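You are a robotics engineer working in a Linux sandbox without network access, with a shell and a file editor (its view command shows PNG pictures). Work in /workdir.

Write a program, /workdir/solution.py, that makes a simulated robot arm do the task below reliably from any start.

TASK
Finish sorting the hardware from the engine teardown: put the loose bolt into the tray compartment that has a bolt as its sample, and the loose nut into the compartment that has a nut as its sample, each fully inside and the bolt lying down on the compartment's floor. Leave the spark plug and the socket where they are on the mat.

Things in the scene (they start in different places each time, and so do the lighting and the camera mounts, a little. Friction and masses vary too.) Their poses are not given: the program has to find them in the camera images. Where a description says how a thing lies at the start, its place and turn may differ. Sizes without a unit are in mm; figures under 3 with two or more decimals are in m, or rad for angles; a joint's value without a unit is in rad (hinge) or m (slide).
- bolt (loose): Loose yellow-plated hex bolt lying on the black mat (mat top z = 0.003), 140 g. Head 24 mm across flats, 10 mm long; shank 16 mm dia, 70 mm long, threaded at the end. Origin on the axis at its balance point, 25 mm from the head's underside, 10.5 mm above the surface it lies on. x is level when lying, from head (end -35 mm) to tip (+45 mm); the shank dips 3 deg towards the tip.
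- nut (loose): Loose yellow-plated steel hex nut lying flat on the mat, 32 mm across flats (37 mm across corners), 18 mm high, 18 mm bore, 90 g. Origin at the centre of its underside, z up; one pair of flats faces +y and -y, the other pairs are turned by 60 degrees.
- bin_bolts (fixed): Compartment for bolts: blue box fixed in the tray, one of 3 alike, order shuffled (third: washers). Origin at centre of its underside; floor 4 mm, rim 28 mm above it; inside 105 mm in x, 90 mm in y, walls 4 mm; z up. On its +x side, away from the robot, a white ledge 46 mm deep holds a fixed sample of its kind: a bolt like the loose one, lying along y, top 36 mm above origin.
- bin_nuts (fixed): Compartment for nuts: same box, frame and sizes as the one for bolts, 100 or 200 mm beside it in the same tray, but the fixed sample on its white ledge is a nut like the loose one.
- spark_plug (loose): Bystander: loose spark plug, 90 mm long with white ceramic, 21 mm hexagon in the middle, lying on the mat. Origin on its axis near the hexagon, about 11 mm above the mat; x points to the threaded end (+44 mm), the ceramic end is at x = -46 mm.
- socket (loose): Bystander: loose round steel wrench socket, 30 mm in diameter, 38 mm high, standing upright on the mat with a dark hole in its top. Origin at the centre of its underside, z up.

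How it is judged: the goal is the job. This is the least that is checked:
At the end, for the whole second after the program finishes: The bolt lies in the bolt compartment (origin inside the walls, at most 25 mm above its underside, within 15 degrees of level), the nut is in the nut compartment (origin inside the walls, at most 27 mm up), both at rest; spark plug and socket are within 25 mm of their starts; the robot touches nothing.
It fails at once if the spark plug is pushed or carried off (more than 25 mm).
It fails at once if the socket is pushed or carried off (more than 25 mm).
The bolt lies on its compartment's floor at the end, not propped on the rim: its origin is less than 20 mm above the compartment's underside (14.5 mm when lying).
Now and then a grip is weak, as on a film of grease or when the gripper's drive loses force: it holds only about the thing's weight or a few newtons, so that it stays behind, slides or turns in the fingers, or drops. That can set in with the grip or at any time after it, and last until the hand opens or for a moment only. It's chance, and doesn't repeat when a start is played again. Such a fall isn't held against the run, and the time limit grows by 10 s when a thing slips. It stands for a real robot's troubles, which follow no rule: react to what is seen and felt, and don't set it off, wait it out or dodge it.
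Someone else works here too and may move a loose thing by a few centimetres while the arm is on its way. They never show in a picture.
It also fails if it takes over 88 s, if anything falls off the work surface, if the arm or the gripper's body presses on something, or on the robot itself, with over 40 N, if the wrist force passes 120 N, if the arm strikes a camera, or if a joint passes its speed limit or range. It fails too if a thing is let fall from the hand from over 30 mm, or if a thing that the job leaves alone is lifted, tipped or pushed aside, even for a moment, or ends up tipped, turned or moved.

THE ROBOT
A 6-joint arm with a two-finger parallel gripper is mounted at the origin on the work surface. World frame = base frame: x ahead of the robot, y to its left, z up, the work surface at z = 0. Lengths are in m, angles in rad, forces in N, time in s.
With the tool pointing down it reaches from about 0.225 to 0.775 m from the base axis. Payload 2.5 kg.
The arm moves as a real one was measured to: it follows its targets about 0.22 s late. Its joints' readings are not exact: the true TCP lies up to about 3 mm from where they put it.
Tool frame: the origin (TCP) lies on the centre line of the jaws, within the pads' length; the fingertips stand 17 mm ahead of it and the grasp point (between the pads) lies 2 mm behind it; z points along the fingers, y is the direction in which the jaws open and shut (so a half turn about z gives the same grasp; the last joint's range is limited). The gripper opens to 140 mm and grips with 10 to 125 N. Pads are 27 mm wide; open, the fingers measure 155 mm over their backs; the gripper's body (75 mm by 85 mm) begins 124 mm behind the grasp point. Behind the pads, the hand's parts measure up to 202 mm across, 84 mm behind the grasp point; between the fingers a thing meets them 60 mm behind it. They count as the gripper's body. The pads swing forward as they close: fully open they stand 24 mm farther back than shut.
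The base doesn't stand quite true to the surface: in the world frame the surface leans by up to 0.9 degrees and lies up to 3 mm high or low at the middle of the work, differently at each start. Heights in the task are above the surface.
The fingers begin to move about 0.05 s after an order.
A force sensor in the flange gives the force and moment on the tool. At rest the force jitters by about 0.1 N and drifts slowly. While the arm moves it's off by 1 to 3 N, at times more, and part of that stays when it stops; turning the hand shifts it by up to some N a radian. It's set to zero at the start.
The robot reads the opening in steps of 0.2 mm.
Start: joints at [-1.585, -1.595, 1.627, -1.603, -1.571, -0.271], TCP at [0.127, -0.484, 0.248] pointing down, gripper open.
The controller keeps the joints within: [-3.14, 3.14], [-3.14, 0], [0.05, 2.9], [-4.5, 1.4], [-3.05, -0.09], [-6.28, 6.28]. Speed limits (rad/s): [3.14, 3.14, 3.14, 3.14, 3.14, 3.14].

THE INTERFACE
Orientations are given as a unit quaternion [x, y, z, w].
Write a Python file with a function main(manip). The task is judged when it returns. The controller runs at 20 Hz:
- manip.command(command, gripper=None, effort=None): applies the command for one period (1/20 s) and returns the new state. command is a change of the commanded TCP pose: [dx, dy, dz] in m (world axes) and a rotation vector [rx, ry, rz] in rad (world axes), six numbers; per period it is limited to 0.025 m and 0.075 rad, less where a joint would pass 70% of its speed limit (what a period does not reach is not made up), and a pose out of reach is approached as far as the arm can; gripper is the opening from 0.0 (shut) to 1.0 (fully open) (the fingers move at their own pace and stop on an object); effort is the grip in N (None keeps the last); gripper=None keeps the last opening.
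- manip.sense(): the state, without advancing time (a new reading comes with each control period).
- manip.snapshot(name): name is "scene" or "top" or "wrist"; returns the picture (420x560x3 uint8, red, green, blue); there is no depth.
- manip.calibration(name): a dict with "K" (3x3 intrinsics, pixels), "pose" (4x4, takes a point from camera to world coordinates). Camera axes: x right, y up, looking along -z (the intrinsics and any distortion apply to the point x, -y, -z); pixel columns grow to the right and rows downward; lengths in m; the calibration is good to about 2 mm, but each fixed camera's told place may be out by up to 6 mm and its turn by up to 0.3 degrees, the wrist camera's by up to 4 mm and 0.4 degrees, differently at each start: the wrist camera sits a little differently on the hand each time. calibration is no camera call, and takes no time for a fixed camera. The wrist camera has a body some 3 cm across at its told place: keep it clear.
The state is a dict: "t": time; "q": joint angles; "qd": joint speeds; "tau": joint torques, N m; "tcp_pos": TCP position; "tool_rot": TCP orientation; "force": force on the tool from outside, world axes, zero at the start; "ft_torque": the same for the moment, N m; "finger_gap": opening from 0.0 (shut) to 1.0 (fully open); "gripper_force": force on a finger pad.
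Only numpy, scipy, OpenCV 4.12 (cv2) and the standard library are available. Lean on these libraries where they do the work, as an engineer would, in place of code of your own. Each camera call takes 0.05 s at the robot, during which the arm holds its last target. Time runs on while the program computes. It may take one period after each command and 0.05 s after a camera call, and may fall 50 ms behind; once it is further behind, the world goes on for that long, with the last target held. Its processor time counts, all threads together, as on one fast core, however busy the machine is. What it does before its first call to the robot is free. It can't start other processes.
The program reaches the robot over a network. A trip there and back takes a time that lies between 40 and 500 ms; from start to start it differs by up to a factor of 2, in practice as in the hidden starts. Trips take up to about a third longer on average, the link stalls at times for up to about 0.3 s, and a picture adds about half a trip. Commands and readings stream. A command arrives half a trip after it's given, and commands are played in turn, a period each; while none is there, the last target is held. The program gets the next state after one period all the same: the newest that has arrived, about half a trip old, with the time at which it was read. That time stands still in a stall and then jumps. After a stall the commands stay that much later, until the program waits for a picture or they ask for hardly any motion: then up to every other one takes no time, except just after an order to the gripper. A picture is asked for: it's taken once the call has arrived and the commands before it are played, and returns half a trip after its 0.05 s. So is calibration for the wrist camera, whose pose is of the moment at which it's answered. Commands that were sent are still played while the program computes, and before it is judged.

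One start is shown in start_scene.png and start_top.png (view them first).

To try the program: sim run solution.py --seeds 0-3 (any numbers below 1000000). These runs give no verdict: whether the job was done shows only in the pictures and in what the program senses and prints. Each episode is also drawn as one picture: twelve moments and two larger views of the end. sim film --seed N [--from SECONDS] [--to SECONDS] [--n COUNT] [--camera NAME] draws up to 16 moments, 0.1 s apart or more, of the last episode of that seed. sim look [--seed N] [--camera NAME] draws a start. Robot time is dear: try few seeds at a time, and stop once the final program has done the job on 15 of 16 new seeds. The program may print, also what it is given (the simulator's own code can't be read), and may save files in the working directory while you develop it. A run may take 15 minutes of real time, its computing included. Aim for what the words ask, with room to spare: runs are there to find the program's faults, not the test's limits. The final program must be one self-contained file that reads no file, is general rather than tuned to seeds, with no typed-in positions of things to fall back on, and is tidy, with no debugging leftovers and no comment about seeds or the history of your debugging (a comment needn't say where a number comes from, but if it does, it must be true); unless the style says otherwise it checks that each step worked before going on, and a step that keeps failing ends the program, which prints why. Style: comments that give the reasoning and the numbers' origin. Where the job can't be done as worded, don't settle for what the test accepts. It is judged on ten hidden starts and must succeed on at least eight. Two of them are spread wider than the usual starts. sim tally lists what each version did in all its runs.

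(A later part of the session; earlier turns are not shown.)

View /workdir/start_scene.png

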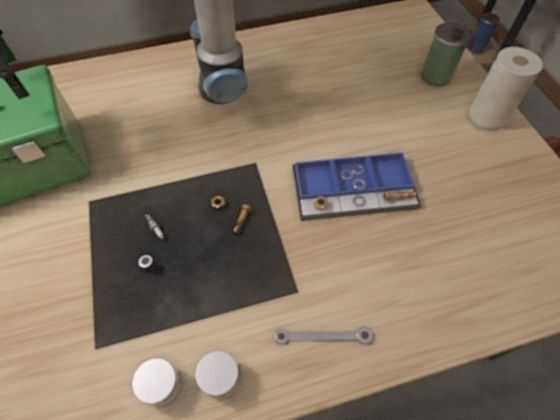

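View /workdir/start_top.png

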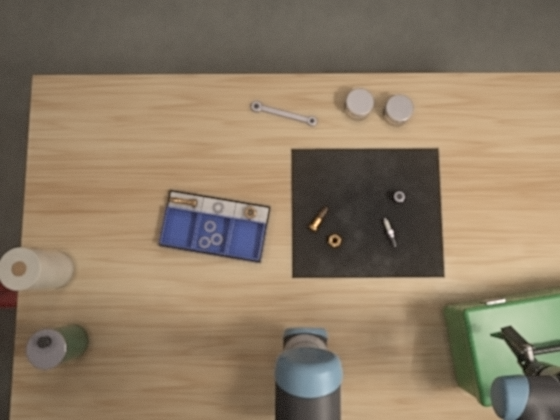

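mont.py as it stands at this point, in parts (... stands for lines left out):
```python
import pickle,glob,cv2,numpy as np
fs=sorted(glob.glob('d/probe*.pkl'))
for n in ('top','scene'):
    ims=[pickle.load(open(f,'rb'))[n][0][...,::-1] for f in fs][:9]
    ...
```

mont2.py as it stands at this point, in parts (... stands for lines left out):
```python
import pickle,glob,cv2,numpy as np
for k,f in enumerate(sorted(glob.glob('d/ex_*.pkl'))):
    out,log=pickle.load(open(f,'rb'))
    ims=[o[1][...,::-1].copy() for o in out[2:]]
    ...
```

```bash
cd /workdir; cat > solution.py <<'E'
"""Sort the loose bolt and nut into the compartments that show them as samples.

The top camera only says roughly where the mat and the tray are. Everything else is
measured with the wrist camera, relative to the hand, so that the errors of the joint
readings largely cancel. Heights come from the pictures too: fingertips on the table were
measured to be as stiff as 50 N/mm, too stiff to feel for with half a second of delay.

Lengths are in m and angles in rad. Sizes without a note are from the task description.
"""
from dataclasses import dataclass, replace
from itertools import product

import cv2
import numpy as np
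from scipy.ndimage import map_coordinates
from scipy.optimize import least_squares
from scipy.spatial.distance import cdist
from scipy.spatial.transform import Rotation

MM = 1e-3
PERIOD = 0.05

# The hand.
FULL_GAP = 140 * MM
PAD_HALF_WIDTH = 13.5 * MM
PAD_THICKNESS = 7.5 * MM        # (155 over the backs - 140 between the pads) / 2
TIP_AHEAD = 17 * MM             # fingertips ahead of the TCP, jaws shut
OPEN_TIP_SEEN = -9.2 * MM       # the same, fully open, as seen on average over 12 camera mounts
REACH = (0.26, 0.77)            # a little inside the arm's range
CARRY_GRIP = 50.0               # N, over 30 times the bolt's weight
SOFT_GRIP = 15.0                # N, still holds, but lets a part give way when it meets the floor
CONTACT = 15.0                  # N, well above the force sensor's 1 to 3 N in motion

# Mat and tray. Tray frame: origin under the middle compartment, x towards the ledge.
MAT_TOP = 3 * MM
BIN_HALF = np.array([52.5, 45.0]) * MM      # inside
BIN_PITCH = 100 * MM
RIM_HALF = np.array([56.5, 149.0]) * MM     # outside of the three blue boxes together
LEDGE_END = RIM_HALF[0] + 46 * MM
FLOOR, RIM, SAMPLE_TOP = 4 * MM, 32 * MM, 36 * MM
SOCKET_TOP, PLUG_AXIS = 38 * MM, 11 * MM

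# Heights of the fingertips.
TIP_CLEARANCE = 4 * MM          # over the support: 6.5 mm below the lying bolt's axis
TRAVEL = 55 * MM                # over the table: clears the socket (41 mm), yet a slip falls little

ATTEMPTS = 4


class Failure(Exception):
    """A step that cannot be done, or keeps failing."""


# ---------------------------------------------------------------- geometry

def pose_of(position, rotation):
    pose = np.eye(4)
    pose[:3, :3], pose[:3, 3] = rotation, position
    return pose


def euler(axes, angles):
    return Rotation.from_euler(axes, angles).as_matrix()


def turn2(yaw):
    return np.array([[np.cos(yaw), -np.sin(yaw)], [np.sin(yaw), np.cos(yaw)]])


def wrap(angle, period=2 * np.pi):
    return (angle + period / 2) % period - period / 2


def grid(*axes):
    return np.array(list(product(*axes)), float)


def corners(low, high):
    return np.array([low, (high[0], low[1]), high, (low[0], high[1])])


def project(K, camera, points):
    local = (points - camera[:3, 3]) @ camera[:3, :3]
    return local[:, :2] * (1, -1) / -local[:, 2:] * np.diag(K)[:2] + K[:2, 2]


def unproject(K, camera, pixels, z):
    """Where the pixels' rays meet the level plane at height z, as x and y."""
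    rays = np.c_[(pixels - K[:2, 2]) / np.diag(K)[:2] * (1, -1), -np.ones(len(pixels))]
    rays = rays @ camera[:3, :3].T
    return camera[:2, 3] + rays[:, :2] * (z - camera[2, 3]) / rays[:, 2:]


def bounding_box(xy):
    """Centre, direction of the long side, length and width of the smallest box round xy."""
    centre, size, degrees = cv2.minAreaRect((xy / MM).astype(np.float32))
    heading = np.radians(degrees + (90 if size[1] > size[0] else 0))
    return np.array(centre) * MM, heading, max(size) * MM, min(size) * MM


def paint(shape, *point_sets):
    """Mask of the union of the convex hulls of some sets of pixels."""
    mask = np.zeros(shape[:2], np.uint8)
    for pixels in point_sets:
        hull = cv2.convexHull(np.round(np.clip(pixels, -3e4, 3e4) * 8).astype(np.int32))
        cv2.fillConvexPoly(mask, hull, 1, shift=3)
    return mask > 0


def morph(mask, operation, size):
    return cv2.morphologyEx(mask.astype(np.uint8), operation, np.ones((size, size), np.uint8)) > 0


def outlines(mask, min_area):
    found = cv2.findContours(mask.astype(np.uint8), cv2.RETR_EXTERNAL, cv2.CHAIN_APPROX_NONE)[0]
    return [c[:, 0] for c in found if cv2.contourArea(c) >= min_area]


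def tip_ahead(gap):
    """Fingertips ahead of the TCP. A 100 mm link gives the stated 24 mm swing of the pads."""
    link = 100 * MM
    return TIP_AHEAD - link + np.sqrt(link ** 2 - (gap / 2 - 5 * MM) ** 2)


# ---------------------------------------------------------------- the arm

@dataclass
class View:
    """A wrist picture, the tool's pose and the jaws' gap when it was taken."""
    image: np.ndarray
    tool: np.ndarray
    gap: float


class Arm:
    """Moves the tool, always pointing down, and keeps track of the commanded pose."""

    def __init__(self, manip):
        self.manip = manip
        self.state = manip.sense()
        self.pos, self.yaw = self.measured()

    def tool(self):
        return pose_of(self.state["tcp_pos"], Rotation.from_quat(self.state["tool_rot"]).as_matrix())

    def measured(self):
        tool = self.tool()
        return tool[:3, 3], np.arctan2(tool[1, 0], tool[0, 0])

    @property
    def gap(self):
        return self.state["finger_gap"] * FULL_GAP

    def step(self, shift=(0, 0, 0), turn=0.0, gap=None, effort=None):
        opening = None if gap is None else gap / FULL_GAP
        self.state = self.manip.command([*shift, 0, 0, turn], gripper=opening, effort=effort)
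        self.pos = self.pos + shift
        self.yaw += turn

    def move(self, *points, yaw=None, speed=0.42, gap=None, abort=lambda: False):
        """Follow a polyline, starting and ending smoothly. False if abort() cut it short."""
        path = np.array([self.pos, *points])
        along = np.r_[0, np.cumsum(np.linalg.norm(np.diff(path, axis=0), axis=1))]
        turn = 0.0 if yaw is None else yaw - self.yaw
        swing = np.abs(np.diff(np.arctan2(path[:, 1], path[:, 0]))).sum()
        # The cubic's peak is 1.5 times its mean speed. The rates stay under what the controller
        # clips: 1.5 rad/s for the tool, 2.2 rad/s for the last joint, which also undoes the swing.
        duration = 1.5 * max(along[-1] / speed, abs(turn) / 1.3, (abs(turn) + swing) / 2.0, 0.15)
        u = np.linspace(0, 1, int(duration / PERIOD) + 2)
        progress = 3 * u ** 2 - 2 * u ** 3
        for share, increase in zip(progress[1:], np.diff(progress)):
            target = [np.interp(share * along[-1], along, path[:, i]) for i in range(3)]
            self.step(target - self.pos, increase * turn, gap)
            gap = None
            if abort():
                return False
        return True

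    def settle(self, abort=lambda: False):
        """Wait until the readings show the arm at its target. False if abort() came first."""
        for _ in range(int(2.5 / PERIOD)):      # more than lag, round trip and a stall together
            pos, yaw = self.measured()
            if abort():
                return False
            if np.linalg.norm(pos - self.pos) < 0.5 * MM and abs(wrap(yaw - self.yaw)) < 0.004:
                return True
            self.step()
        # The controller clipped a command, and does not make that up: go on from the real pose.
        self.pos, self.yaw = pos, self.yaw + wrap(yaw - self.yaw)
        return True

    def lower(self, z):
        """Go straight down to TCP height z. On contact, back off and return False."""
        unloaded = self.state["force"][2]

        def touching():
            return self.state["force"][2] - unloaded > CONTACT

        x, y, _ = self.pos
        if (self.move((x, y, z + 6 * MM), speed=0.09, abort=touching)
                and self.move((x, y, z), speed=0.015, abort=touching) and self.settle(touching)):
            return True
        self.move((x, y, self.state["tcp_pos"][2] + 2 * MM))
        self.settle()
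        return False

    def set_jaws(self, gap, effort=None):
        """Ease the jaws to a gap, so as not to strike the part, and wait until they stop."""
        start = self.gap
        for target in np.linspace(start, gap, int(abs(gap - start) / (5 * MM)) + 2)[1:]:
            self.step(gap=target, effort=effort)
        since, last = self.state["t"], self.gap
        for _ in range(int(2.0 / PERIOD)):
            self.step()
            if abs(self.gap - last) > 0.3 * MM:
                since, last = self.state["t"], self.gap
            # Timed by the readings' own clock, which stands still while the link stalls.
            stopped = abs(last - start) > 2 * MM and self.state["t"] - since > 0.2
            if stopped or abs(self.gap - gap) < 0.5 * MM:
                return

    def look(self):
        self.settle()
        image = self.manip.snapshot("wrist")
        self.state = self.manip.sense()
        return View(image, self.tool(), self.gap)


# ---------------------------------------------------------------- camera mount, table, mat and tray

def edge_samples(segments, count):
    """Points on (start, end, outward) segments, with their tangents and outward directions."""
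    start, end, outward = (np.repeat(np.array(v, float), count, axis=0) for v in zip(*segments))
    share = np.tile((np.arange(count) + 0.5) / count, len(segments))[:, None]
    tangent = (end - start) / np.linalg.norm(end - start, axis=1, keepdims=True)
    return start + share * (end - start), tangent, outward


# The sides of a rectangle in units of its half sizes, and the ends of the open pads (tool frame).
SIDES = edge_samples([((-0.92, s, 0), (0.92, s, 0), (0, s, 0)) for s in (-1, 1)]
                     + [((s, -0.92, 0), (s, 0.92, 0), (s, 0, 0)) for s in (-1, 1)], 40)
PAD_ENDS = edge_samples(
    [((-11 * MM, s * FULL_GAP / 2, OPEN_TIP_SEEN), (11 * MM, s * FULL_GAP / 2, OPEN_TIP_SEEN),
      (0, -s, 0)) for s in (-1, 1)]
    + [((PAD_HALF_WIDTH, s * (FULL_GAP / 2 + 1.2 * MM), OPEN_TIP_SEEN),
        (PAD_HALF_WIDTH, s * (FULL_GAP / 2 + 5 * MM), OPEN_TIP_SEEN), (1, 0, 0)) for s in (-1, 1)], 20)


def find_edges(field, to_pixels, samples, reach, contrast):
    """Search across each predicted edge for the steepest outward rise of field.

    Returns the pixels found, the edges' normals in the picture, and which were clear enough.
    """
    points, tangent, outward = samples
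    pixels = to_pixels(points)
    along = to_pixels(points + MM * tangent) - pixels
    normal = along[:, ::-1] * (1, -1) / np.linalg.norm(along, axis=1, keepdims=True)
    normal *= np.sign(((to_pixels(points + MM * outward) - pixels) * normal).sum(1))[:, None]
    offsets = np.arange(-reach - 1, reach + 1.1, 0.5)
    line = pixels[:, None] + offsets[:, None] * normal[:, None]
    profile = map_coordinates(field, [line[..., 1], line[..., 0]], order=1, mode="nearest")
    rise, offsets = profile[:, 4:] - profile[:, :-4], offsets[2:-2]
    window = np.clip(rise.argmax(1), 2, len(offsets) - 3)[:, None] + np.arange(-2, 3)
    peak = np.take_along_axis(rise, window, 1)
    weight = np.maximum(peak - 0.4 * peak[:, 2:3], 0) + 1e-9
    shift = (weight * offsets[window]).sum(1) / weight.sum(1)
    return pixels + shift[:, None] * normal, normal, peak[:, 2] > contrast


def rough_layout(image, calibration):
    """Mat (x, y, yaw, half sizes) and tray (x, y, yaw) from the top camera, to 15 mm or so."""
    K, camera = np.array(calibration["K"]), np.array(calibration["pose"])
    red, green, blue = image.astype(int).transpose(2, 0, 1)
    bluish = morph((blue - red > 30) & (blue - green > 20), cv2.MORPH_CLOSE, 5)
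    trays = [bounding_box(unproject(K, camera, c, RIM)) for c in outlines(bluish, 500)]
    trays = [b for b in trays if np.abs(b[2:] - 2 * RIM_HALF[::-1]).max() < 40 * MM]
    if not trays:
        raise Failure("the top camera shows no blue tray")
    centre, heading, _, _ = trays[0]
    tray = [*centre, wrap(heading + np.pi / 2, np.pi)]

    # The mat is the largest dark patch with table all round it; the floor and the arm, dark
    # too, run out of the picture.
    dark = cv2.threshold(image[..., 0].copy(), 0, 1, cv2.THRESH_BINARY_INV | cv2.THRESH_OTSU)[1] > 0
    dark = morph(dark & ~morph(bluish, cv2.MORPH_DILATE, 5), cv2.MORPH_OPEN, 9)
    limit = np.array(image.shape[1::-1]) - 1
    mats = [c for c in outlines(dark, 5000) if c.min() > 0 and (c < limit).all()]
    if not mats:
        raise Failure("the top camera shows no mat")
    centre, heading, length, width = bounding_box(
        unproject(K, camera, max(mats, key=cv2.contourArea), MAT_TOP))
    return [*centre, heading, length / 2, width / 2], tray


class Bench:
    """What stays put during the job, fitted jointly to the edges in all wrist pictures.

    The fingertips fix where the camera sits on the hand, the mat's edges seen from several
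    places fix the table's plane, and the blue rim, whose size is known, fixes the tray.
    """
    SHIFT, TWIST, PLANE, MAT, TRAY = slice(0, 3), slice(3, 6), slice(6, 9), slice(9, 14), slice(14, 18)
    # Priors, from the stated tolerances. The plane is a height and two slopes; the tray's last
    # figure is how high the boxes stand over the table.
    SIGMA = np.r_[[2.3 * MM] * 3, [0.004] * 3, 5 * MM, 0.01, 0.01,
                  15 * MM, 15 * MM, 0.03, 4 * MM, 4 * MM, 15 * MM, 15 * MM, 0.05, 3 * MM]

    def __init__(self, calibration, open_hand, mat, tray):
        self.K = np.array(calibration["K"])
        self.told_mount = np.linalg.inv(open_hand.tool) @ np.array(calibration["pose"])
        self.open_hand = open_hand
        self.prior = np.r_[np.zeros(9), mat, tray, 3 * MM]
        self.p = self.prior.copy()
        self.views = []

    def mount(self, p):
        twist = Rotation.from_rotvec(p[self.TWIST]).as_matrix()
        return pose_of(self.told_mount[:3, 3] + p[self.SHIFT], twist @ self.told_mount[:3, :3])

    def camera(self, view):
        return view.tool @ self.mount(self.p)

    def pixels(self, view, points):
        return project(self.K, self.camera(view), points)

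    def ground_points(self, view, pixels, z):
        return unproject(self.K, self.camera(view), pixels, z)

    def table(self, xy, p=None):
        plane = (self.p if p is None else p)[self.PLANE]
        return plane[0] + (np.asarray(xy)[..., :2] - self.prior[self.MAT][:2]) @ plane[1:]

    def on_mat(self, unit, p=None):
        """World points on the mat, given in units of its half sizes."""
        mat = (self.p if p is None else p)[self.MAT]
        xy = unit[:, :2] * mat[3:] @ turn2(mat[2]).T + mat[:2]
        return np.c_[xy, self.table(xy, p) + MAT_TOP]

    def on_tray(self, local, height, p=None):
        tray = (self.p if p is None else p)[self.TRAY]
        xy = np.atleast_2d(local) @ turn2(tray[2]).T + tray[:2]
        return np.c_[xy, self.table(xy, p) + tray[3] + height]

    def on_rim(self, unit, p=None):
        return self.on_tray(unit[:, :2] * RIM_HALF, RIM, p)

    @property
    def tray_yaw(self):
        return self.p[self.TRAY][2]

    def in_tray_frame(self, points):
        return (np.atleast_2d(points)[:, :2] - self.p[self.TRAY][:2]) @ turn2(self.tray_yaw)

    def mat_outline(self):
        return self.on_mat(corners((-1, -1), (1, 1)))

    def tray_outline(self, height=RIM):
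        return self.on_tray(corners(-RIM_HALF, (LEDGE_END, RIM_HALF[1])), height)

    def support(self, points):
        """Height of the fixed things under the points; the whole ledge counts as sample-high."""
        points = np.atleast_2d(points)
        mat, (x, y) = self.p[self.MAT], self.in_tray_frame(points).T
        over_mat = (np.abs((points[:, :2] - mat[:2]) @ turn2(mat[2])) < mat[3:]).all(1)
        over_tray = (x > -RIM_HALF[0]) & (x < LEDGE_END + 4 * MM) & (np.abs(y) < RIM_HALF[1])
        over_floor = (np.abs(x) < BIN_HALF[0]) & (np.abs(wrap(y, BIN_PITCH)) < BIN_HALF[1])
        tray = self.p[self.TRAY][3] + np.select([over_floor, x > RIM_HALF[0]], [FLOOR, SAMPLE_TOP], RIM)
        return self.table(points) + np.select([over_tray, over_mat], [tray, MAT_TOP], 0.0)

    def unhidden(self, view):
        """Mask of the picture less the hand: boxes round pads, links and palm, sized by eye."""
        half, tip, hulls = view.gap / 2 / MM, tip_ahead(view.gap) / MM, []
        for s in (-1, 1):
            pad = grid((-15, 15), (s * (half - 1), s * (half + 9)), (tip + 1, tip - 66))
            knuckle = grid((-17, 17), (s * (half - 1), s * (half + 44)), (tip - 60,))
            root = grid((-22, 22), (s * 5, s * 80), (-135,))
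            hulls += [pad, np.r_[knuckle, root]]
        hulls.append(grid((-40, 40), (-45, 45), (-118, -140)))
        free = ~paint(view.image.shape, *(project(self.K, self.mount(self.p), h * MM) for h in hulls))
        free[[0, -1]] = free[:, [0, -1]] = False
        return free

    def _side_edges(self, view, place, field, reach):
        """Sightings of a rectangle's sides: (unit points, pixels, normals, tool poses)."""
        unit, _, outward = SIDES
        pixels, normal, good = find_edges(field, lambda u: self.pixels(view, place(u)), SIDES, reach, 45)
        free = morph(self.unhidden(view), cv2.MORPH_ERODE, 9)
        for at in (pixels, self.pixels(view, place(unit))):
            good &= map_coordinates(free, at.T[::-1], order=0)
        # From outside, the upright face below an edge shows and would be taken for it.
        facing = place(unit + outward) - place(unit)
        good &= ((self.camera(view)[:3, 3] - place(unit))[:, :2] * facing[:, :2]).sum(1) < 0
        return unit[good], pixels[good], normal[good], np.repeat(view.tool[None], good.sum(), 0)

    def refine(self, reaches):
        """Measure the edges and fit, once for each search reach (in pixels)."""
        for reach in reaches:
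            pad_pixels, pad_normal, seen = find_edges(
                self.open_hand.image[..., 1].astype(np.float32),
                lambda points: project(self.K, self.mount(self.p), points), PAD_ENDS, min(reach, 12), 15)
            mat, rim = [], []
            for view in self.views:
                red, _, blue = view.image.astype(np.float32).transpose(2, 0, 1)
                mat.append(self._side_edges(view, self.on_mat, red, reach))
                rim.append(self._side_edges(view, self.on_rim, np.minimum(red - blue, 0), reach))
            mat_count = sum(len(m[0]) for m in mat)
            unit, pixels, normal, tools = (np.concatenate(v) for v in zip(*mat, *rim))
            if seen.sum() < 40 or mat_count < 80 or len(unit) - mat_count < 60:
                raise Failure("the wrist camera shows too little of the fingertips, mat or tray")
            # The fingertips count threefold: unlike the rest, they carry no error of the joints.
            pixels, normal = np.r_[pixels, pad_pixels[seen]], np.r_[normal, 3 * pad_normal[seen]]

            def residuals(x):
                p = self.prior + x * self.SIGMA
                world = np.r_[self.on_mat(unit[:mat_count], p), self.on_rim(unit[mat_count:], p)]
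                in_tool = np.einsum("ni,nij->nj", world - tools[:, :3, 3], tools[:, :3, :3])
                predicted = project(self.K, self.mount(p), np.r_[in_tool, PAD_ENDS[0][seen]])
                return np.r_[((predicted - pixels) * normal).sum(1), 0.5 * x]

            fit = least_squares(residuals, (self.p - self.prior) / self.SIGMA, loss="soft_l1",
                                f_scale=0.4, x_scale="jac", ftol=1e-4, max_nfev=25)
            self.p = self.prior + fit.x * self.SIGMA
        if np.median(np.abs(fit.fun)) > 1.0:
            raise Failure("the wrist pictures do not agree on the mat and the tray")


# ---------------------------------------------------------------- the loose things

def prism(radius, sides, ends):
    """Vertices of a regular prism along z, with a vertex on the x axis."""
    angles = np.arange(sides) * 2 * np.pi / sides
    return np.array([(radius * np.cos(a), radius * np.sin(a), z) for a in angles for z in ends]) * MM


# Convex pieces. Bolt: origin at its balance point, x to the tip. Nut: origin at its middle.
SHAPES = {"bolt": [prism(13.86, 6, (-35, -25))[:, [2, 0, 1]], prism(8, 16, (-25, 45))[:, [2, 0, 1]]],
          "nut": [prism(18.5, 6, (-9, 9))]}
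# Ways of resting: (roll, pitch, origin's height, turns from the outline's long side to try).
RESTS = {"bolt": [(0, np.radians(3), 10.5 * MM, (0, np.pi))],
         "nut": [(0, 0, 9 * MM, (0, np.pi / 6)), (np.pi / 2, 0, 16 * MM, (0, np.pi / 2))]}
# How freely a fit may change x, y, z, yaw, pitch and roll.
RESTING = np.array([20 * MM, 20 * MM, 0, 0.5, 0, 0])
ANY_POSE = np.array([20 * MM, 20 * MM, 20 * MM, 0.5, 0.5, 0.3])
IN_HAND = np.array([5 * MM, 5 * MM, 2 * MM, 0.05, 0.1, 0])


@dataclass
class Part:
    kind: str
    pos: np.ndarray
    rot: np.ndarray
    match: float = 0.0      # overlap of the model's outline with the picture, 0 to 1

    def pieces(self):
        return [piece @ self.rot.T + self.pos for piece in SHAPES[self.kind]]

    def points(self):
        """The vertices, and points between them along the length, about 10 mm apart."""
        shares = np.linspace(0, 1, 8)[:, None, None]
        return np.concatenate([(p[::2] + shares * (p[1::2] - p[::2])).reshape(-1, 3) for p in self.pieces()])

    def grips(self):
        """Ways to hold it: (centre, closing direction, width, best and highest fingertip level)."""
        if self.kind == "bolt":
            # At the balance point it does not turn; 8 mm towards the head the pads still miss it.
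            axis = self.rot[:, 0]
            for shift in (0, -7 * MM, 8 * MM, 16 * MM):
                centre = self.pos + shift * axis
                yield centre, np.cross((0, 0, 1), axis), 16 * MM, centre[2] - 6.5 * MM, centre[2] - 2 * MM
        else:
            faces = [((np.cos(a), np.sin(a), 0), 32 * MM) for a in np.radians((30, 90, 150))]
            best = self.pieces()[0][:, 2].min() + TIP_CLEARANCE
            for normal, width in faces + [((0, 0, 1), 18 * MM)]:
                if abs((self.rot @ normal)[2]) < 0.45:
                    yield self.pos, self.rot @ normal, width, best, self.pos[2] + 3 * MM


def hull_distance(vertices, pixels):
    """Signed distance of pixels from the vertices' convex hull, positive outside."""
    hull = vertices[cv2.convexHull(vertices.astype(np.float32), returnPoints=False)[:, 0]]
    side = np.roll(hull, -1, axis=0) - hull
    normal = side[:, ::-1] * (1, -1) / np.linalg.norm(side, axis=1, keepdims=True)
    return (pixels @ normal.T - (hull * normal).sum(1)).max(1)


class Sight:
    """One wrist picture, split into yellow-plated things, other things and background."""

    def __init__(self, bench, view):
        self.bench, self.view, self.camera = bench, view, bench.camera(view)
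        self.free = bench.unhidden(view)
        shape = view.image.shape
        image = cv2.GaussianBlur(view.image.astype(np.float32), (0, 0), 0.7)
        # This ratio hardly depends on shading. Measured: plating 0.2 to 0.25, wood 0.12 to 0.17,
        # mat and ledge under 0.08, boxes below 0.
        yellow = (image[..., 0] - image[..., 2]) / (image.sum(2) + 30)
        mat = paint(shape, self.pixels(bench.mat_outline()))
        tray = paint(shape, self.pixels(bench.tray_outline()))
        self.mat = morph(mat, cv2.MORPH_ERODE, 7) & self.free & ~tray
        plain = self.mat | morph(tray, cv2.MORPH_ERODE, 5)
        plated = plain & (yellow > 0.105)
        wood = self.free & ~mat & ~tray & (yellow > 0.06)
        if wood.sum() > 1000:
            # On wood a part must be both yellower and darker than the grain.
            plated |= ((yellow > np.median(yellow[wood]) + 0.04)
                       & (image[..., 2] < 0.75 * np.median(image[..., 2][wood])))
        self.plated = morph(morph(plated & self.free, cv2.MORPH_CLOSE, 3), cv2.MORPH_OPEN, 5)

    def pixels(self, points):
        return project(self.bench.K, self.camera, points)

    def sample_lengths(self):
        """How much of each compartment's ledge, along y, lies under something plated."""
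        across, along = np.arange(62, 98, 2) * MM, np.arange(-44, 45, 2) * MM
        lengths = {}
        for slot in (-BIN_PITCH, 0.0, BIN_PITCH):
            at = self.pixels(self.bench.on_tray(grid(across, along + slot), SAMPLE_TOP - 12 * MM))
            hits = map_coordinates(self.plated, at.T[::-1], order=0).reshape(len(across), -1)
            lengths[slot] = (hits.sum(0) >= 2).sum() * 2 * MM
        return lengths

    def blobs(self):
        """Outlines of the plated things, without the fixed samples."""
        z = self.bench.table(self.camera[:3, 3]) + SAMPLE_TOP - 12 * MM
        for outline in outlines(self.plated, 150):
            x, y = self.bench.in_tray_frame(self.bench.ground_points(self.view, outline, z).mean(0))[0]
            if not (RIM_HALF[0] + 10 * MM < x < LEDGE_END and abs(y) < RIM_HALF[1]):
                yield outline

    def true_outline(self, outline):
        """Up to about 100 of an outline's pixels, less those where the hand or frame cuts it."""
        kept = outline[morph(self.free, cv2.MORPH_ERODE, 7)[outline[:, 1], outline[:, 0]]]
        return kept[::len(kept) // 100 + 1].astype(float)

    def overlap(self, part, outline):
        """Intersection over union of model and blob; 0 if under a third of the model is in view."""
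        model = paint(self.free.shape, *map(self.pixels, part.pieces()))
        whole = sum(cv2.contourArea(cv2.convexHull(self.pixels(p).astype(np.float32))) for p in part.pieces())
        blob = cv2.fillPoly(np.zeros(model.shape, np.uint8), [outline], 1) > 0
        model &= self.free
        return (model & blob).sum() / (model | blob).sum() if model.sum() > whole / 3 else 0.0

    def nearest_blob(self, part):
        at = self.pixels(part.points())
        near = [(cdist(at, c).min(1).mean(), i, c) for i, c in enumerate(self.blobs())]
        return min(near)[2] if near and min(near)[0] < 30 else None

    def find(self, kind):
        """The best-matching resting pose of a part of this kind, or None."""
        bench, found = self.bench, []
        for outline in self.blobs():
            z = bench.table(self.camera[:3, 3]) + 14 * MM
            centre, heading, length, width = bounding_box(bench.ground_points(self.view, outline, z))
            # Whole, the bolt is 80 mm long and the nut under 50 mm from any side.
            if length > 120 * MM or width > 55 * MM or (length > 52 * MM) != (kind == "bolt"):
                continue
            base = bench.support(centre + grid(*[(-8 * MM, 8 * MM)] * 2)).min()
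            for roll, pitch, height, turns in RESTS[kind]:
                for turn in turns:
                    rot = euler("ZYX", (heading + turn, pitch, roll))
                    found.append(fit_part(Part(kind, np.r_[centre, base + height], rot), [(self, outline)], RESTING))
        return max((part for part in found if part.match > 0.6), key=lambda part: part.match, default=None)

    def bystanders(self):
        """Points (x, y, z) on the bright unplated things on the mat."""
        # The top-hat keeps things up to 25 pixels thick, and drops the mat's broad, faint stains.
        bright = cv2.morphologyEx(self.view.image[..., 2], cv2.MORPH_TOPHAT, np.ones((25, 25), np.uint8))
        plated = paint(self.free.shape, *outlines(self.plated, 150))
        mask = morph(cv2.blur(bright, (3, 3)) > 38, cv2.MORPH_CLOSE, 9)
        mask &= self.mat & ~morph(plated, cv2.MORPH_DILATE, 7)
        top, points = self.bench.table(self.camera[:3, 3]) + MAT_TOP, [np.empty((0, 3))]
        for outline in outlines(mask, 25):
            # Of the socket only the round top shows; anything else is the plug or a piece of it.
            _, _, length, width = bounding_box(self.bench.ground_points(self.view, outline, top + SOCKET_TOP))
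            z = top + (SOCKET_TOP if width > 22 * MM and length < 45 * MM else PLUG_AXIS)
            xy = self.bench.ground_points(self.view, outline[::2], z)
            points.append(np.c_[xy, np.full(len(xy), z)])
        return np.concatenate(points)


def fit_part(start, sightings, freedom):
    """Fit a part's pose so that its silhouette follows its outline in each (sight, outline)."""
    edges = [(sight, sight.true_outline(outline)) for sight, outline in sightings]
    loose = freedom > 0

    def moved(x):
        change = np.zeros(6)
        change[loose] = x * freedom[loose]
        return replace(start, pos=start.pos + change[:3],
                       rot=euler("z", change[3]) @ start.rot @ euler("YX", change[4:]))

    def residuals(x):
        pieces = moved(x).pieces()
        return np.concatenate([np.min([hull_distance(sight.pixels(p), edge) for p in pieces], axis=0)
                               for sight, edge in edges] + [x])

    part = moved(least_squares(residuals, np.zeros(loose.sum()), loss="soft_l1", ftol=1e-3, max_nfev=25).x)
    part.match = min(sight.overlap(part, outline) for sight, outline in sightings)
    return part


# ---------------------------------------------------------------- planning

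@dataclass
class Grasp:
    xy: np.ndarray
    tip: float          # fingertip level
    yaw: float
    width: float
    opening: float
    score: float


def plan_grasp(bench, part, obstacles, hand_yaw):
    """The grasp that best keeps the fingers off their surroundings, or None if none does."""
    grasps = []
    for (centre, across, width, best, highest), slack in product(part.grips(), np.array([12, 9, 6, 4]) * MM):
        if not REACH[0] - 30 * MM < np.linalg.norm(centre[:2]) <= REACH[1] + 5 * MM:
            continue
        yaw = hand_yaw + wrap(np.arctan2(across[1], across[0]) + np.pi / 2 - hand_yaw, np.pi)
        half = np.array([PAD_HALF_WIDTH, width / 2 + slack + PAD_THICKNESS])
        beyond = np.abs((obstacles[:, :2] - centre[:2]) @ turn2(yaw)) - half
        clearance = np.linalg.norm(np.maximum(beyond, 0), axis=1).min(initial=1.0)
        # Sampled more finely than the 4 mm walls, 2 mm beyond all that the fingers sweep.
        swept = grid(*(np.linspace(-h, h, int(h / (1.5 * MM)) + 1) for h in half + 2 * MM))
        tip = max(best, bench.support(swept @ turn2(yaw).T + centre[:2]).max() + TIP_CLEARANCE)
        if clearance > 2 * MM and tip <= highest:
            # Room counts most, on either side of the fingers; then depth, balance and turning.
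            score = (min(clearance, 12 * MM) + 0.5 * slack + min(clearance, slack) - (tip - best)
                     - 0.5 * np.linalg.norm(centre - part.pos) - 2 * MM * abs(yaw - hand_yaw))
            grasps.append(Grasp(centre[:2], tip, yaw, width, width + 2 * slack, score))
    return max(grasps, key=lambda grasp: grasp.score, default=None)


def plan_carry(bench, start, slot, obstacles):
    """Waypoints (x, y) to a compartment that pass over as little as possible.

    A part may slip at any time, so the way avoids the other things, and enters the tray straight
    from the robot's side: a fall then ends on open ground or in the right compartment.
    """
    goal, entry = bench.on_tray([(0, slot), (-RIM_HALF[0] - 55 * MM, slot)], 0)[:, :2]
    if bench.support(start)[0] > bench.table(start) + MAT_TOP + MM and np.linalg.norm(start - goal) < BIN_PITCH:
        return [goal]
    entry *= max(1, REACH[0] / np.linalg.norm(entry))
    tray = bench.on_tray(grid(np.linspace(-RIM_HALF[0], LEDGE_END, 8), np.linspace(-1, 1, 13) * RIM_HALF[1]), 0)
    # Only the mat and the table between it and the entry are known to be free of tall things.
    mat = bench.mat_outline()[:, :2]
    shares = np.linspace(0, 1, 20)[:, None]
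    vias = np.r_[[(start + entry) / 2], bench.on_mat(grid(*[np.linspace(-0.85, 0.85, 8)] * 2))[:, :2],
                 entry + shares[::3] * (mat[cdist(mat, [entry]).argmin()] - entry)]

    def cost(via):
        way = np.r_[start + shares * (via - start), via + shares * (entry - via)]
        radius = np.linalg.norm(way[3:], axis=1)
        if radius.min() < REACH[0] - 10 * MM or np.linalg.norm(via) > REACH[1]:
            return np.inf
        # Wanted: the bolt's half length and a bounce from the bystanders, less from the tray.
        crowding = (np.maximum(90 * MM - cdist(way, obstacles[:, :2]).min(1, initial=1.0), 0) * 2
                    + np.maximum(50 * MM - cdist(way, tray[:, :2]).min(1), 0))
        return np.linalg.norm(np.diff(way, axis=0), axis=1) @ (1 + (crowding[1:] / (20 * MM)) ** 2)

    return [min(vias, key=cost), entry, goal]


# ---------------------------------------------------------------- the job

class Job:
    def __init__(self, manip):
        self.arm = Arm(manip)
        mat, tray = rough_layout(manip.snapshot("top"), manip.calibration("top"))
        self.bench = Bench(manip.calibration("wrist"), self.arm.look(), mat, tray)
        self.bystanders = np.empty((0, 3))
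        self.parts, self.slots = {}, {}

    def run(self):
        self.survey()
        # The one with more room goes first, which may make room for the other.
        grasps = {kind: self.grasp_for(kind) for kind in self.parts}
        for kind in sorted(grasps, key=lambda k: -grasps[k].score if grasps[k] else np.inf):
            self.deliver(kind)
        print("Done: the bolt and the nut were each seen lying in their compartment.")

    def hover(self, xy, height, yaw, gap=FULL_GAP):
        """Bring the camera, rather than the TCP, over xy."""
        tcp = xy[:2] - turn2(yaw) @ (self.bench.told_mount[:2, 3] * (1, -1))
        tcp *= np.clip(np.linalg.norm(tcp), *REACH) / np.linalg.norm(tcp)
        self.arm.move((*tcp, self.bench.table(tcp) + height), yaw=yaw, gap=gap)

    def overviews(self):
        """Camera stations (xy, TCP height, yaw): two over the mat, apart in x and y to fix its
        plane, and one from which tray and ledge fill the picture."""
        mat = self.bench.mat_outline()[:, :2].mean(0)
        return [(mat + (0.07, -0.09), 0.29, 0.0), (mat + (-0.01, 0.09), 0.29, 0.0),
                (self.bench.on_tray((0.01, 0), 0)[0], 0.19, self.bench.tray_yaw)]

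    def observe(self):
        """Take a picture here and bring the bench and the bystanders up to date with it."""
        self.bench.views.append(self.arm.look())
        self.bench.refine([4])
        return self.study(self.bench.views[-1])

    def study(self, view):
        sight = Sight(self.bench, view)
        # Bystanders can be moved too: the newest picture counts wherever it shows the mat.
        at = sight.pixels(self.bystanders)
        shown = map_coordinates(morph(sight.mat, cv2.MORPH_ERODE, 9), at.T[::-1], order=0)
        self.bystanders = np.r_[self.bystanders[~shown], sight.bystanders()]
        return sight

    def survey(self):
        self.arm.move(self.arm.pos + (0, 0, 0.04))      # the hand starts low over a toolbox
        for station in self.overviews():
            self.hover(*station)
            self.bench.views.append(self.arm.look())
        self.bench.refine([22, 12, 6, 3])
        sights = [self.study(view) for view in self.bench.views]

        lengths = sights[-1].sample_lengths()
        washer, nut, bolt = sorted(lengths, key=lengths.get)
        if not lengths[washer] < 15 * MM < lengths[nut] < 55 * MM < lengths[bolt]:
            raise Failure("the samples on the ledges cannot be told apart")
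        self.slots = {"bolt": bolt, "nut": nut}
        for kind in self.slots:
            found = [part for part in (sight.find(kind) for sight in sights[:2]) if part]
            self.parts[kind] = max(found, key=lambda part: part.match) if found else self.search(kind, [])

    def obstacles(self, kind):
        others = [part.points() for part in self.parts.values() if part.kind != kind]
        return np.concatenate([self.bystanders, *others])

    def grasp_for(self, kind):
        return plan_grasp(self.bench, self.parts[kind], self.obstacles(kind), self.arm.yaw)

    def rests_freely(self, part):
        """Whether a resting pose is believable: it fits well and cuts into no wall."""
        points = part.points()
        return part.match > 0.75 and (self.bench.support(points) < points[:, 2] + 5 * MM).all()

    def search(self, kind, stations):
        """Find a part: from the given stations, and failing that from ever wider views."""
        between = (self.bench.on_tray((-0.1, 0), 0)[0] + self.bench.mat_outline().mean(0)) / 2
        for station in [*stations, *self.overviews()[::-1], (between, 0.38, 0.0)]:
            self.hover(*station)
            part = self.observe().find(kind)
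            if part:
                return part if self.rests_freely(part) else self.triangulate(part)
        raise Failure(f"the {kind} is nowhere to be seen")

    def triangulate(self, part):
        """Measure from two sides the full pose of a part that may be leaning on something."""
        yaw, sightings = self.bench.tray_yaw, []
        for side in (-1, 1):
            self.hover(part.pos[:2] + turn2(yaw) @ (0, side * 45 * MM), 0.10, yaw)
            sight = self.observe()
            outline = sight.nearest_blob(part)
            if outline is None:
                raise Failure(f"the {part.kind} cannot be seen from two sides")
            sightings.append((sight, outline))
        starts = [replace(part, rot=euler("z", turn) @ part.rot @ euler("y", pitch))
                  for turn in (0, np.pi) for pitch in (-0.3, 0.3)]
        return max((fit_part(start, sightings, ANY_POSE) for start in starts), key=lambda p: p.match)

    def line_up(self, kind):
        """Stand over the part until a picture taken there confirms the grasp."""
        for _ in range(ATTEMPTS + 1):
            part, grasp = self.parts[kind], self.grasp_for(kind)
            if grasp is None:
                raise Failure(f"there is no room for the fingers beside the {kind}")
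            tip = max(self.bench.table(grasp.xy) + TRAVEL, grasp.tip + 35 * MM)
            self.arm.move((*grasp.xy, tip + TIP_AHEAD), yaw=grasp.yaw, gap=grasp.opening)
            sight = self.observe()
            other = next(k for k in self.parts if k != kind)
            neighbour = sight.find(other)
            if neighbour and neighbour.match > 0.8 and self.rests_freely(neighbour):
                self.parts[other] = neighbour
            if self.rests_freely(part):
                seen = sight.find(kind)
            else:
                # One picture cannot improve on a leaning part's height and tilt: keep those.
                outline = sight.nearest_blob(part)
                seen = None if outline is None else fit_part(part, [(sight, outline)], RESTING)
            if seen is None or seen.match < 0.7:
                self.parts[kind] = self.search(kind, [(part.pos, 0.11, self.arm.yaw)])
                continue
            self.parts[kind] = seen
            new = self.grasp_for(kind)
            if new and np.linalg.norm(new.xy - grasp.xy) < 8 * MM and abs(new.yaw - grasp.yaw) < 0.2:
                self.arm.move((*new.xy, self.arm.pos[2]), yaw=new.yaw, gap=new.opening)
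                return new
        raise Failure(f"the {kind} is never where it was last seen")

    def rise(self, **options):
        x, y, z = self.arm.pos
        top = max(self.bench.table((x, y)) + TRAVEL + TIP_AHEAD, z + 30 * MM)
        return self.arm.move((x, y, top), speed=0.15, **options)

    def let_go(self, grasp):
        """Open only as far as planned, to keep off the walls and the neighbours, and rise."""
        self.arm.set_jaws(grasp.opening)
        self.rise()

    def transfer(self, kind):
        """One try at moving a part. Returns the station from which to see what became of it."""
        arm, bench = self.arm, self.bench
        grasp = self.line_up(kind)
        way = plan_carry(bench, grasp.xy, self.slots[kind], self.obstacles(kind))
        arm.lower(grasp.tip + tip_ahead(grasp.width))
        if arm.pos[2] - TIP_AHEAD > grasp.tip + 6 * MM:
            print(f"The fingers met something above the {kind}.")
            self.rise()
            return grasp.xy, 0.11, arm.yaw
        arm.set_jaws(0.0, CARRY_GRIP)
        if not -3 * MM < arm.gap - grasp.width < 6 * MM:    # the nut's corners add 5 mm
            print(f"The jaws stopped at {arm.gap / MM:.1f} mm, which is not the {kind}.")
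            self.let_go(grasp)
            return grasp.xy, 0.11, arm.yaw

        def lost():
            return arm.gap < grasp.width - 5 * MM

        way = [(*xy, bench.table(xy) + TRAVEL + TIP_AHEAD) for xy in way]
        if not (self.rise(abort=lost) and arm.move(*way, yaw=bench.tray_yaw, speed=0.28, abort=lost)
                and arm.settle(lost)):
            print(f"The {kind} slipped out of the fingers.")
            where = arm.measured()[0]
            self.rise()
            return where, 0.15, bench.tray_yaw
        self.set_down(kind, grasp)
        return bench.on_tray((0, self.slots[kind]), 0)[0], 0.10, bench.tray_yaw

    def held_bolt_middle(self, grasp):
        """How far ahead of the TCP the middle of the held bolt is. With only 12 mm to spare at
        either end of the compartment, this is measured rather than taken from the grasp."""
        arm, part = self.arm, self.parts["bolt"]
        carried = euler("z", arm.yaw - grasp.yaw)
        offset = carried @ (part.pos - (*grasp.xy, grasp.tip + tip_ahead(grasp.width)))
        held = Part("bolt", arm.pos + offset, carried @ part.rot)
        sight = self.observe()
        outline = sight.nearest_blob(held)
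        if outline is not None:
            seen = fit_part(held, [(sight, outline)], IN_HAND)
            held = seen if seen.match > 0.7 else held
        ahead = (held.points() - arm.pos)[:, :2] @ turn2(arm.yaw)[:, 0]
        return (ahead.min() + ahead.max()) / 2

    def set_down(self, kind, grasp):
        arm = self.arm
        middle = self.held_bolt_middle(grasp) if kind == "bolt" else 0.0
        x, y, floor = self.bench.on_tray((-middle, self.slots[kind]), FLOOR)[0]
        arm.step(effort=SOFT_GRIP)
        arm.move((x, y, arm.pos[2]))
        # 1 mm higher than it was picked up: what error is left gives a tiny fall, not a push.
        arm.lower(floor + TIP_CLEARANCE + MM + tip_ahead(grasp.width))
        self.let_go(replace(grasp, opening=grasp.width + 14 * MM))

    def is_sorted(self, part):
        """Wholly within its compartment's walls (to the 3 mm one can see) and down on the floor."""
        centre = (0, self.slots[part.kind])
        inside = (np.abs(self.bench.in_tray_frame(part.points()) - centre) < BIN_HALF + 3 * MM).all()
        height = part.pos[2] - self.bench.on_tray(centre, FLOOR)[0, 2]
        if part.kind == "bolt":
            return inside and height < 15.5 * MM and abs(part.rot[2, 0]) < np.sin(np.radians(12))
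        return inside and height < 20 * MM

    def deliver(self, kind):
        for _ in range(ATTEMPTS):
            self.parts[kind] = self.search(kind, [self.transfer(kind)])
            if self.is_sorted(self.parts[kind]):
                print(f"The {kind} is in its compartment at {self.arm.state['t']:.1f} s.")
                return
            print(f"The {kind} is not in place yet.")
        raise Failure(f"the {kind} is still not in its compartment after {ATTEMPTS} tries")


def main(manip):
    try:
        Job(manip).run()
    except Failure as why:
        print(f"Stopped: {why}.")
E
cat > hooks.py <<'E'

# ---- development harness (not part of the solution)
import pickle, time as _time, os
np.set_printoptions(precision=4,suppress=True,linewidth=170)
_REC=dict(views=[],log=[],ev=[])
_main=main
_look=Arm.look
def look(self):
    v=_look(self); _REC['views'].append((v.image,v.tool,v.gap,self.state['t'])); return v
Arm.look=look
_step=Arm.step
def step(self,*a,**k):
    _step(self,*a,**k); s=self.state; _REC['log'].append((s['t'],*s['tcp_pos'],*s['force'],self.gap,s['gripper_force']))
Arm.step=step
_obs=Job.observe
def observe(self):
    s=_obs(self); _REC['ev'].append((len(_REC['views'])-1,self.bench.p.copy(),self.bystanders.copy())); return s
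Job.observe=observe
_lu=Job.line_up
def line_up(self,kind):
    global _J; _J=self
    g=_lu(self,kind); p=self.parts[kind]
    print('  t=%.1f'%self.arm.state['t'],kind,p.pos,'match %.2f'%p.match,'yaw %.2f open %.0f score %.1f'%(g.yaw,g.opening/MM,g.score/MM),'tip-support %.1f'%((g.tip-self.bench.support(g.xy)[0])/MM)); return g
Job.line_up=line_up
_se=Job.search
def search(self,kind,st):
    p=_se(self,kind,st); print('  t=%.1f found'%self.arm.state['t'],kind,p.pos,'in bin',(self.bench.in_tray_frame(p.pos)[0]-(0,self.slots[kind]))/MM,'h %.1f'%((p.pos[2]-self.bench.table(p.pos))/MM),'match %.2f'%p.match,'zaxis',p.rot[2]); return p
Job.search=search
_hb=Job.held_bolt_middle
def hb(self,g):
    m=_hb(self,g); print('  held middle %.1f gap %.1f F %.0f'%(m/MM,self.arm.gap/MM,self.arm.state['gripper_force'])); return m
Job.held_bolt_middle=hb
def touch(arm,bench,tag):
    arm.settle()
    for _ in range(4): arm.step()
    p0=arm.pos.copy(); f0=arm.state['force'][2]; sup=bench.support(p0)[0]
    for i in range(130):
        arm.step((0,0,-0.00006))
        if arm.state['force'][2]-f0>2.5: break
    z=arm.state['tcp_pos'][2]
    print('  TOUCH',tag,'xy',p0[:2],'yaw %.2f'%arm.yaw,'margin %.2f'%((p0[2]-z)/MM),'true tip - predicted support at contact %.2f'%((z-tip_ahead(arm.gap)-sup)/MM), 'tray dz %.1f'%(bench.p[17]/MM))
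    arm.move(p0); arm.settle()
if TOUCH:
    _sj=Arm.set_jaws
    def set_jaws(self,gap,effort=None):
        if gap==0: touch(self,_J.bench,'mat')
        _sj(self,gap,effort)
        if gap>0 and self.gap<0.035: touch(self,_J.bench,'bin')
    Arm.set_jaws=set_jaws
if DROP:
    # let go of the part on purpose, once per part, to exercise the recovery
    _mv=Arm.move; _left=dict(DROP)
    def move(self,*pts,**k):
        kind='bolt' if self.gap<0.024 else 'nut'
        if k.get('speed')==0.28 and kind in _left:
            d=_left.pop(kind); ab=k['abort']; st=[0]
            def abort():
                if st[0]==0 and np.linalg.norm(self.pos[:2]-pts[-1][:2])<d:
                    st[0]=1; print('  TEST DROP',kind,self.pos); w=self.gap
                    for _ in range(5): self.step(gap=w+0.02)
                    self.step(gap=0.0)
                return ab()
            k['abort']=abort
        return _mv(self,*pts,**k)
    Arm.move=move
def main(manip):
    class M:
        def __getattr__(s,n): return getattr(manip,n)
        def snapshot(s,n):
            im=manip.snapshot(n)
            if n!='wrist': _REC[n]=im
            return im
        def calibration(s,n):
            c=manip.calibration(n); _REC['cal_'+n]=c; return c
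    try: _main(M())
    finally:
        name='d/run_%d.pkl'%(int(_time.time()*1000)%10**8+os.getpid()); print(name); pickle.dump(_REC,open(name,'wb'))
E
mk(){ (cat solution.py; echo "TOUCH=$1; DROP=$2"; cat hooks.py) > dev.py; }; declare -f mk > mk.sh
cat > off.py <<'E'
from solution import *
import pickle,glob,time
np.set_printoptions(precision=4,suppress=True,linewidth=170)
for f in sorted(glob.glob('d/probe*.pkl')):
    d=pickle.load(open(f,'rb')); print(np.concatenate(rough_layout(*d['top'])))
ims=[]
for f in sorted(glob.glob('d/ex_*.pkl')):
    V={o[0]:o for o in pickle.load(open(f,'rb'))[0]}
    mv=lambda t:View(V[t][1],pose_of(V[t][3]['tcp_pos'],Rotation.from_quat(V[t][3]['tool_rot']).as_matrix()),V[t][3]['finger_gap']*.14)
    b=Bench(V['start'][2],mv('start'),*rough_layout(*V['top'][1:3]))
    tags=['mat_hi','ob0','ob0_r','ob1','tray_hi','shut']
    b.views=[mv(t) for t in tags];t0=time.process_time();b.refine([22,12,6,3]);print(time.process_time()-t0,b.p,b.table((.3,0)))
    for v in b.views:
        t0=time.process_time();s=Sight(b,v);im=v.image.copy();ps=[s.find(k) for k in('bolt','nut')];by=s.bystanders();print(round(time.process_time()-t0,2),[(p.pos,round(p.match,2)) for p in ps if p],list(s.sample_lengths().values()))
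        cv2.drawContours(im,outlines(s.free,1),-1,(255,0,255),1);cv2.drawContours(im,outlines(s.plated,1),-1,(255,0,0),1)
        for p in ps:
            if p:
                for q in p.pieces(): cv2.polylines(im,[cv2.convexHull(s.pixels(q).round().astype(np.int32))],True,(0,255,0))
        for u in s.pixels(by): cv2.circle(im,tuple(u.round().astype(int).tolist()),1,(0,255,255))
        ims.append(im[...,::-1])
cv2.imwrite('d/o.png',np.vstack([np.hstack(ims[i:i+3]) for i in (0,3,6,9)]))
E
OMP_NUM_THREADS=1 python3 off.py
```

View /workdir/d/o.png

```text
[ 0.537  -0.1995  1.5717  0.2298  0.2     0.5026  0.265  -0.1643]
[ 0.5337 -0.1994  1.5635  0.2304  0.2003  0.468   0.2502 -0.1961]
[ 0.5305 -0.2047  1.5665  0.2301  0.2018  0.4284  0.2215  0.023 ]
[ 0.5239 -0.1898  1.5715  0.2293  0.1985  0.5478  0.3137  0.1712]
[ 0.5277 -0.199   1.5657  0.2287  0.199   0.5095  0.3558 -0.0952]
[ 0.5235 -0.2001  1.5697  0.2308  0.2008  0.4824  0.3432 -0.1726]
[ 0.5295 -0.2013  1.5709  0.2296  0.2001  0.4193  0.2255 -0.1083]
[ 0.5298 -0.2054  1.582   0.2297  0.1997  0.5901  0.3305 -0.043 ]
[ 0.5283 -0.2031  1.5677  0.2296  0.2004  0.4589  0.2413  0.1114]
[ 0.5366 -0.1985  1.567   0.2303  0.2001  0.5757  0.2362  0.1084]
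[ 0.5269 -0.2006  1.5686  0.2302  0.2004  0.5247  0.2435 -0.1463]
[ 0.5226 -0.2046  1.5609  0.2327  0.202   0.5012  0.3264 -0.183 ]
0.24476765500000008 [ 0.0016  0.0004 -0.0008  0.0026  0.0045 -0.0005 -0.0032  0.0103  0.008   0.5309 -0.1992  1.5762  0.2305  0.2008  0.4982  0.2694 -0.16    0.0019] -0.004064082766862097
0.08 [(array([ 0.5681, -0.2499,  0.0101]), np.float64(0.8)), (array([ 0.5932, -0.3571,  0.008 ]), np.float64(0.84))] [np.float64(0.02), np.float64(0.0), np.float64(0.0)]
0.06 [(array([ 0.5844, -0.2579,  0.0102]), np.float64(0.83)), (array([ 0.5913, -0.3574,  0.0079]), np.float64(0.88))] [np.float64(0.0), np.float64(0.0), np.float64(0.0)]
0.03 [(array([ 0.5842, -0.2581,  0.0102]), np.float64(0.87))] [np.float64(0.0), np.float64(0.0), np.float64(0.0)]
0.06 [(array([ 0.5843, -0.2579,  0.0102]), np.float64(0.85)), (array([ 0.5898, -0.3563,  0.0079]), np.float64(0.87))] [np.float64(0.0), np.float64(0.0), np.float64(0.0)]
0.01 [] [np.float64(0.038), np.float64(0.082), np.float64(0.0)]
0.01 [] [np.float64(0.038), np.float64(0.082), np.float64(0.0)]
0.18966170300000007 [ 0.0011  0.0034  0.0003 -0.0017  0.0011  0.0033  0.0023 -0.0122 -0.0158  0.5327 -0.1973  1.5778  0.2294  0.199   0.5539  0.3085  0.1871  0.0059] 0.0020305997654698755
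0.06 [(array([ 0.648 , -0.2299,  0.0148]), np.float64(0.84)), (array([ 0.3937, -0.1628,  0.0152]), np.float64(0.8))] [np.float64(0.0), np.float64(0.0), np.float64(0.0)]
0.03 [(array([ 0.6447, -0.231 ,  0.0148]), np.float64(0.85))] [np.float64(0.0), np.float64(0.0), np.float64(0.0)]
0.05 [(array([ 0.6477, -0.2311,  0.0147]), np.float64(0.86))] [np.float64(0.0), np.float64(0.0), np.float64(0.0)]
0.03 [(array([ 0.395 , -0.1635,  0.0152]), np.float64(0.84))] [np.float64(0.0), np.float64(0.0), np.float64(0.0)]
0.01 [] [np.float64(0.038), np.float64(0.0), np.float64(0.08)]
0.01 [] [np.float64(0.038), np.float64(0.0), np.float64(0.08)]
```

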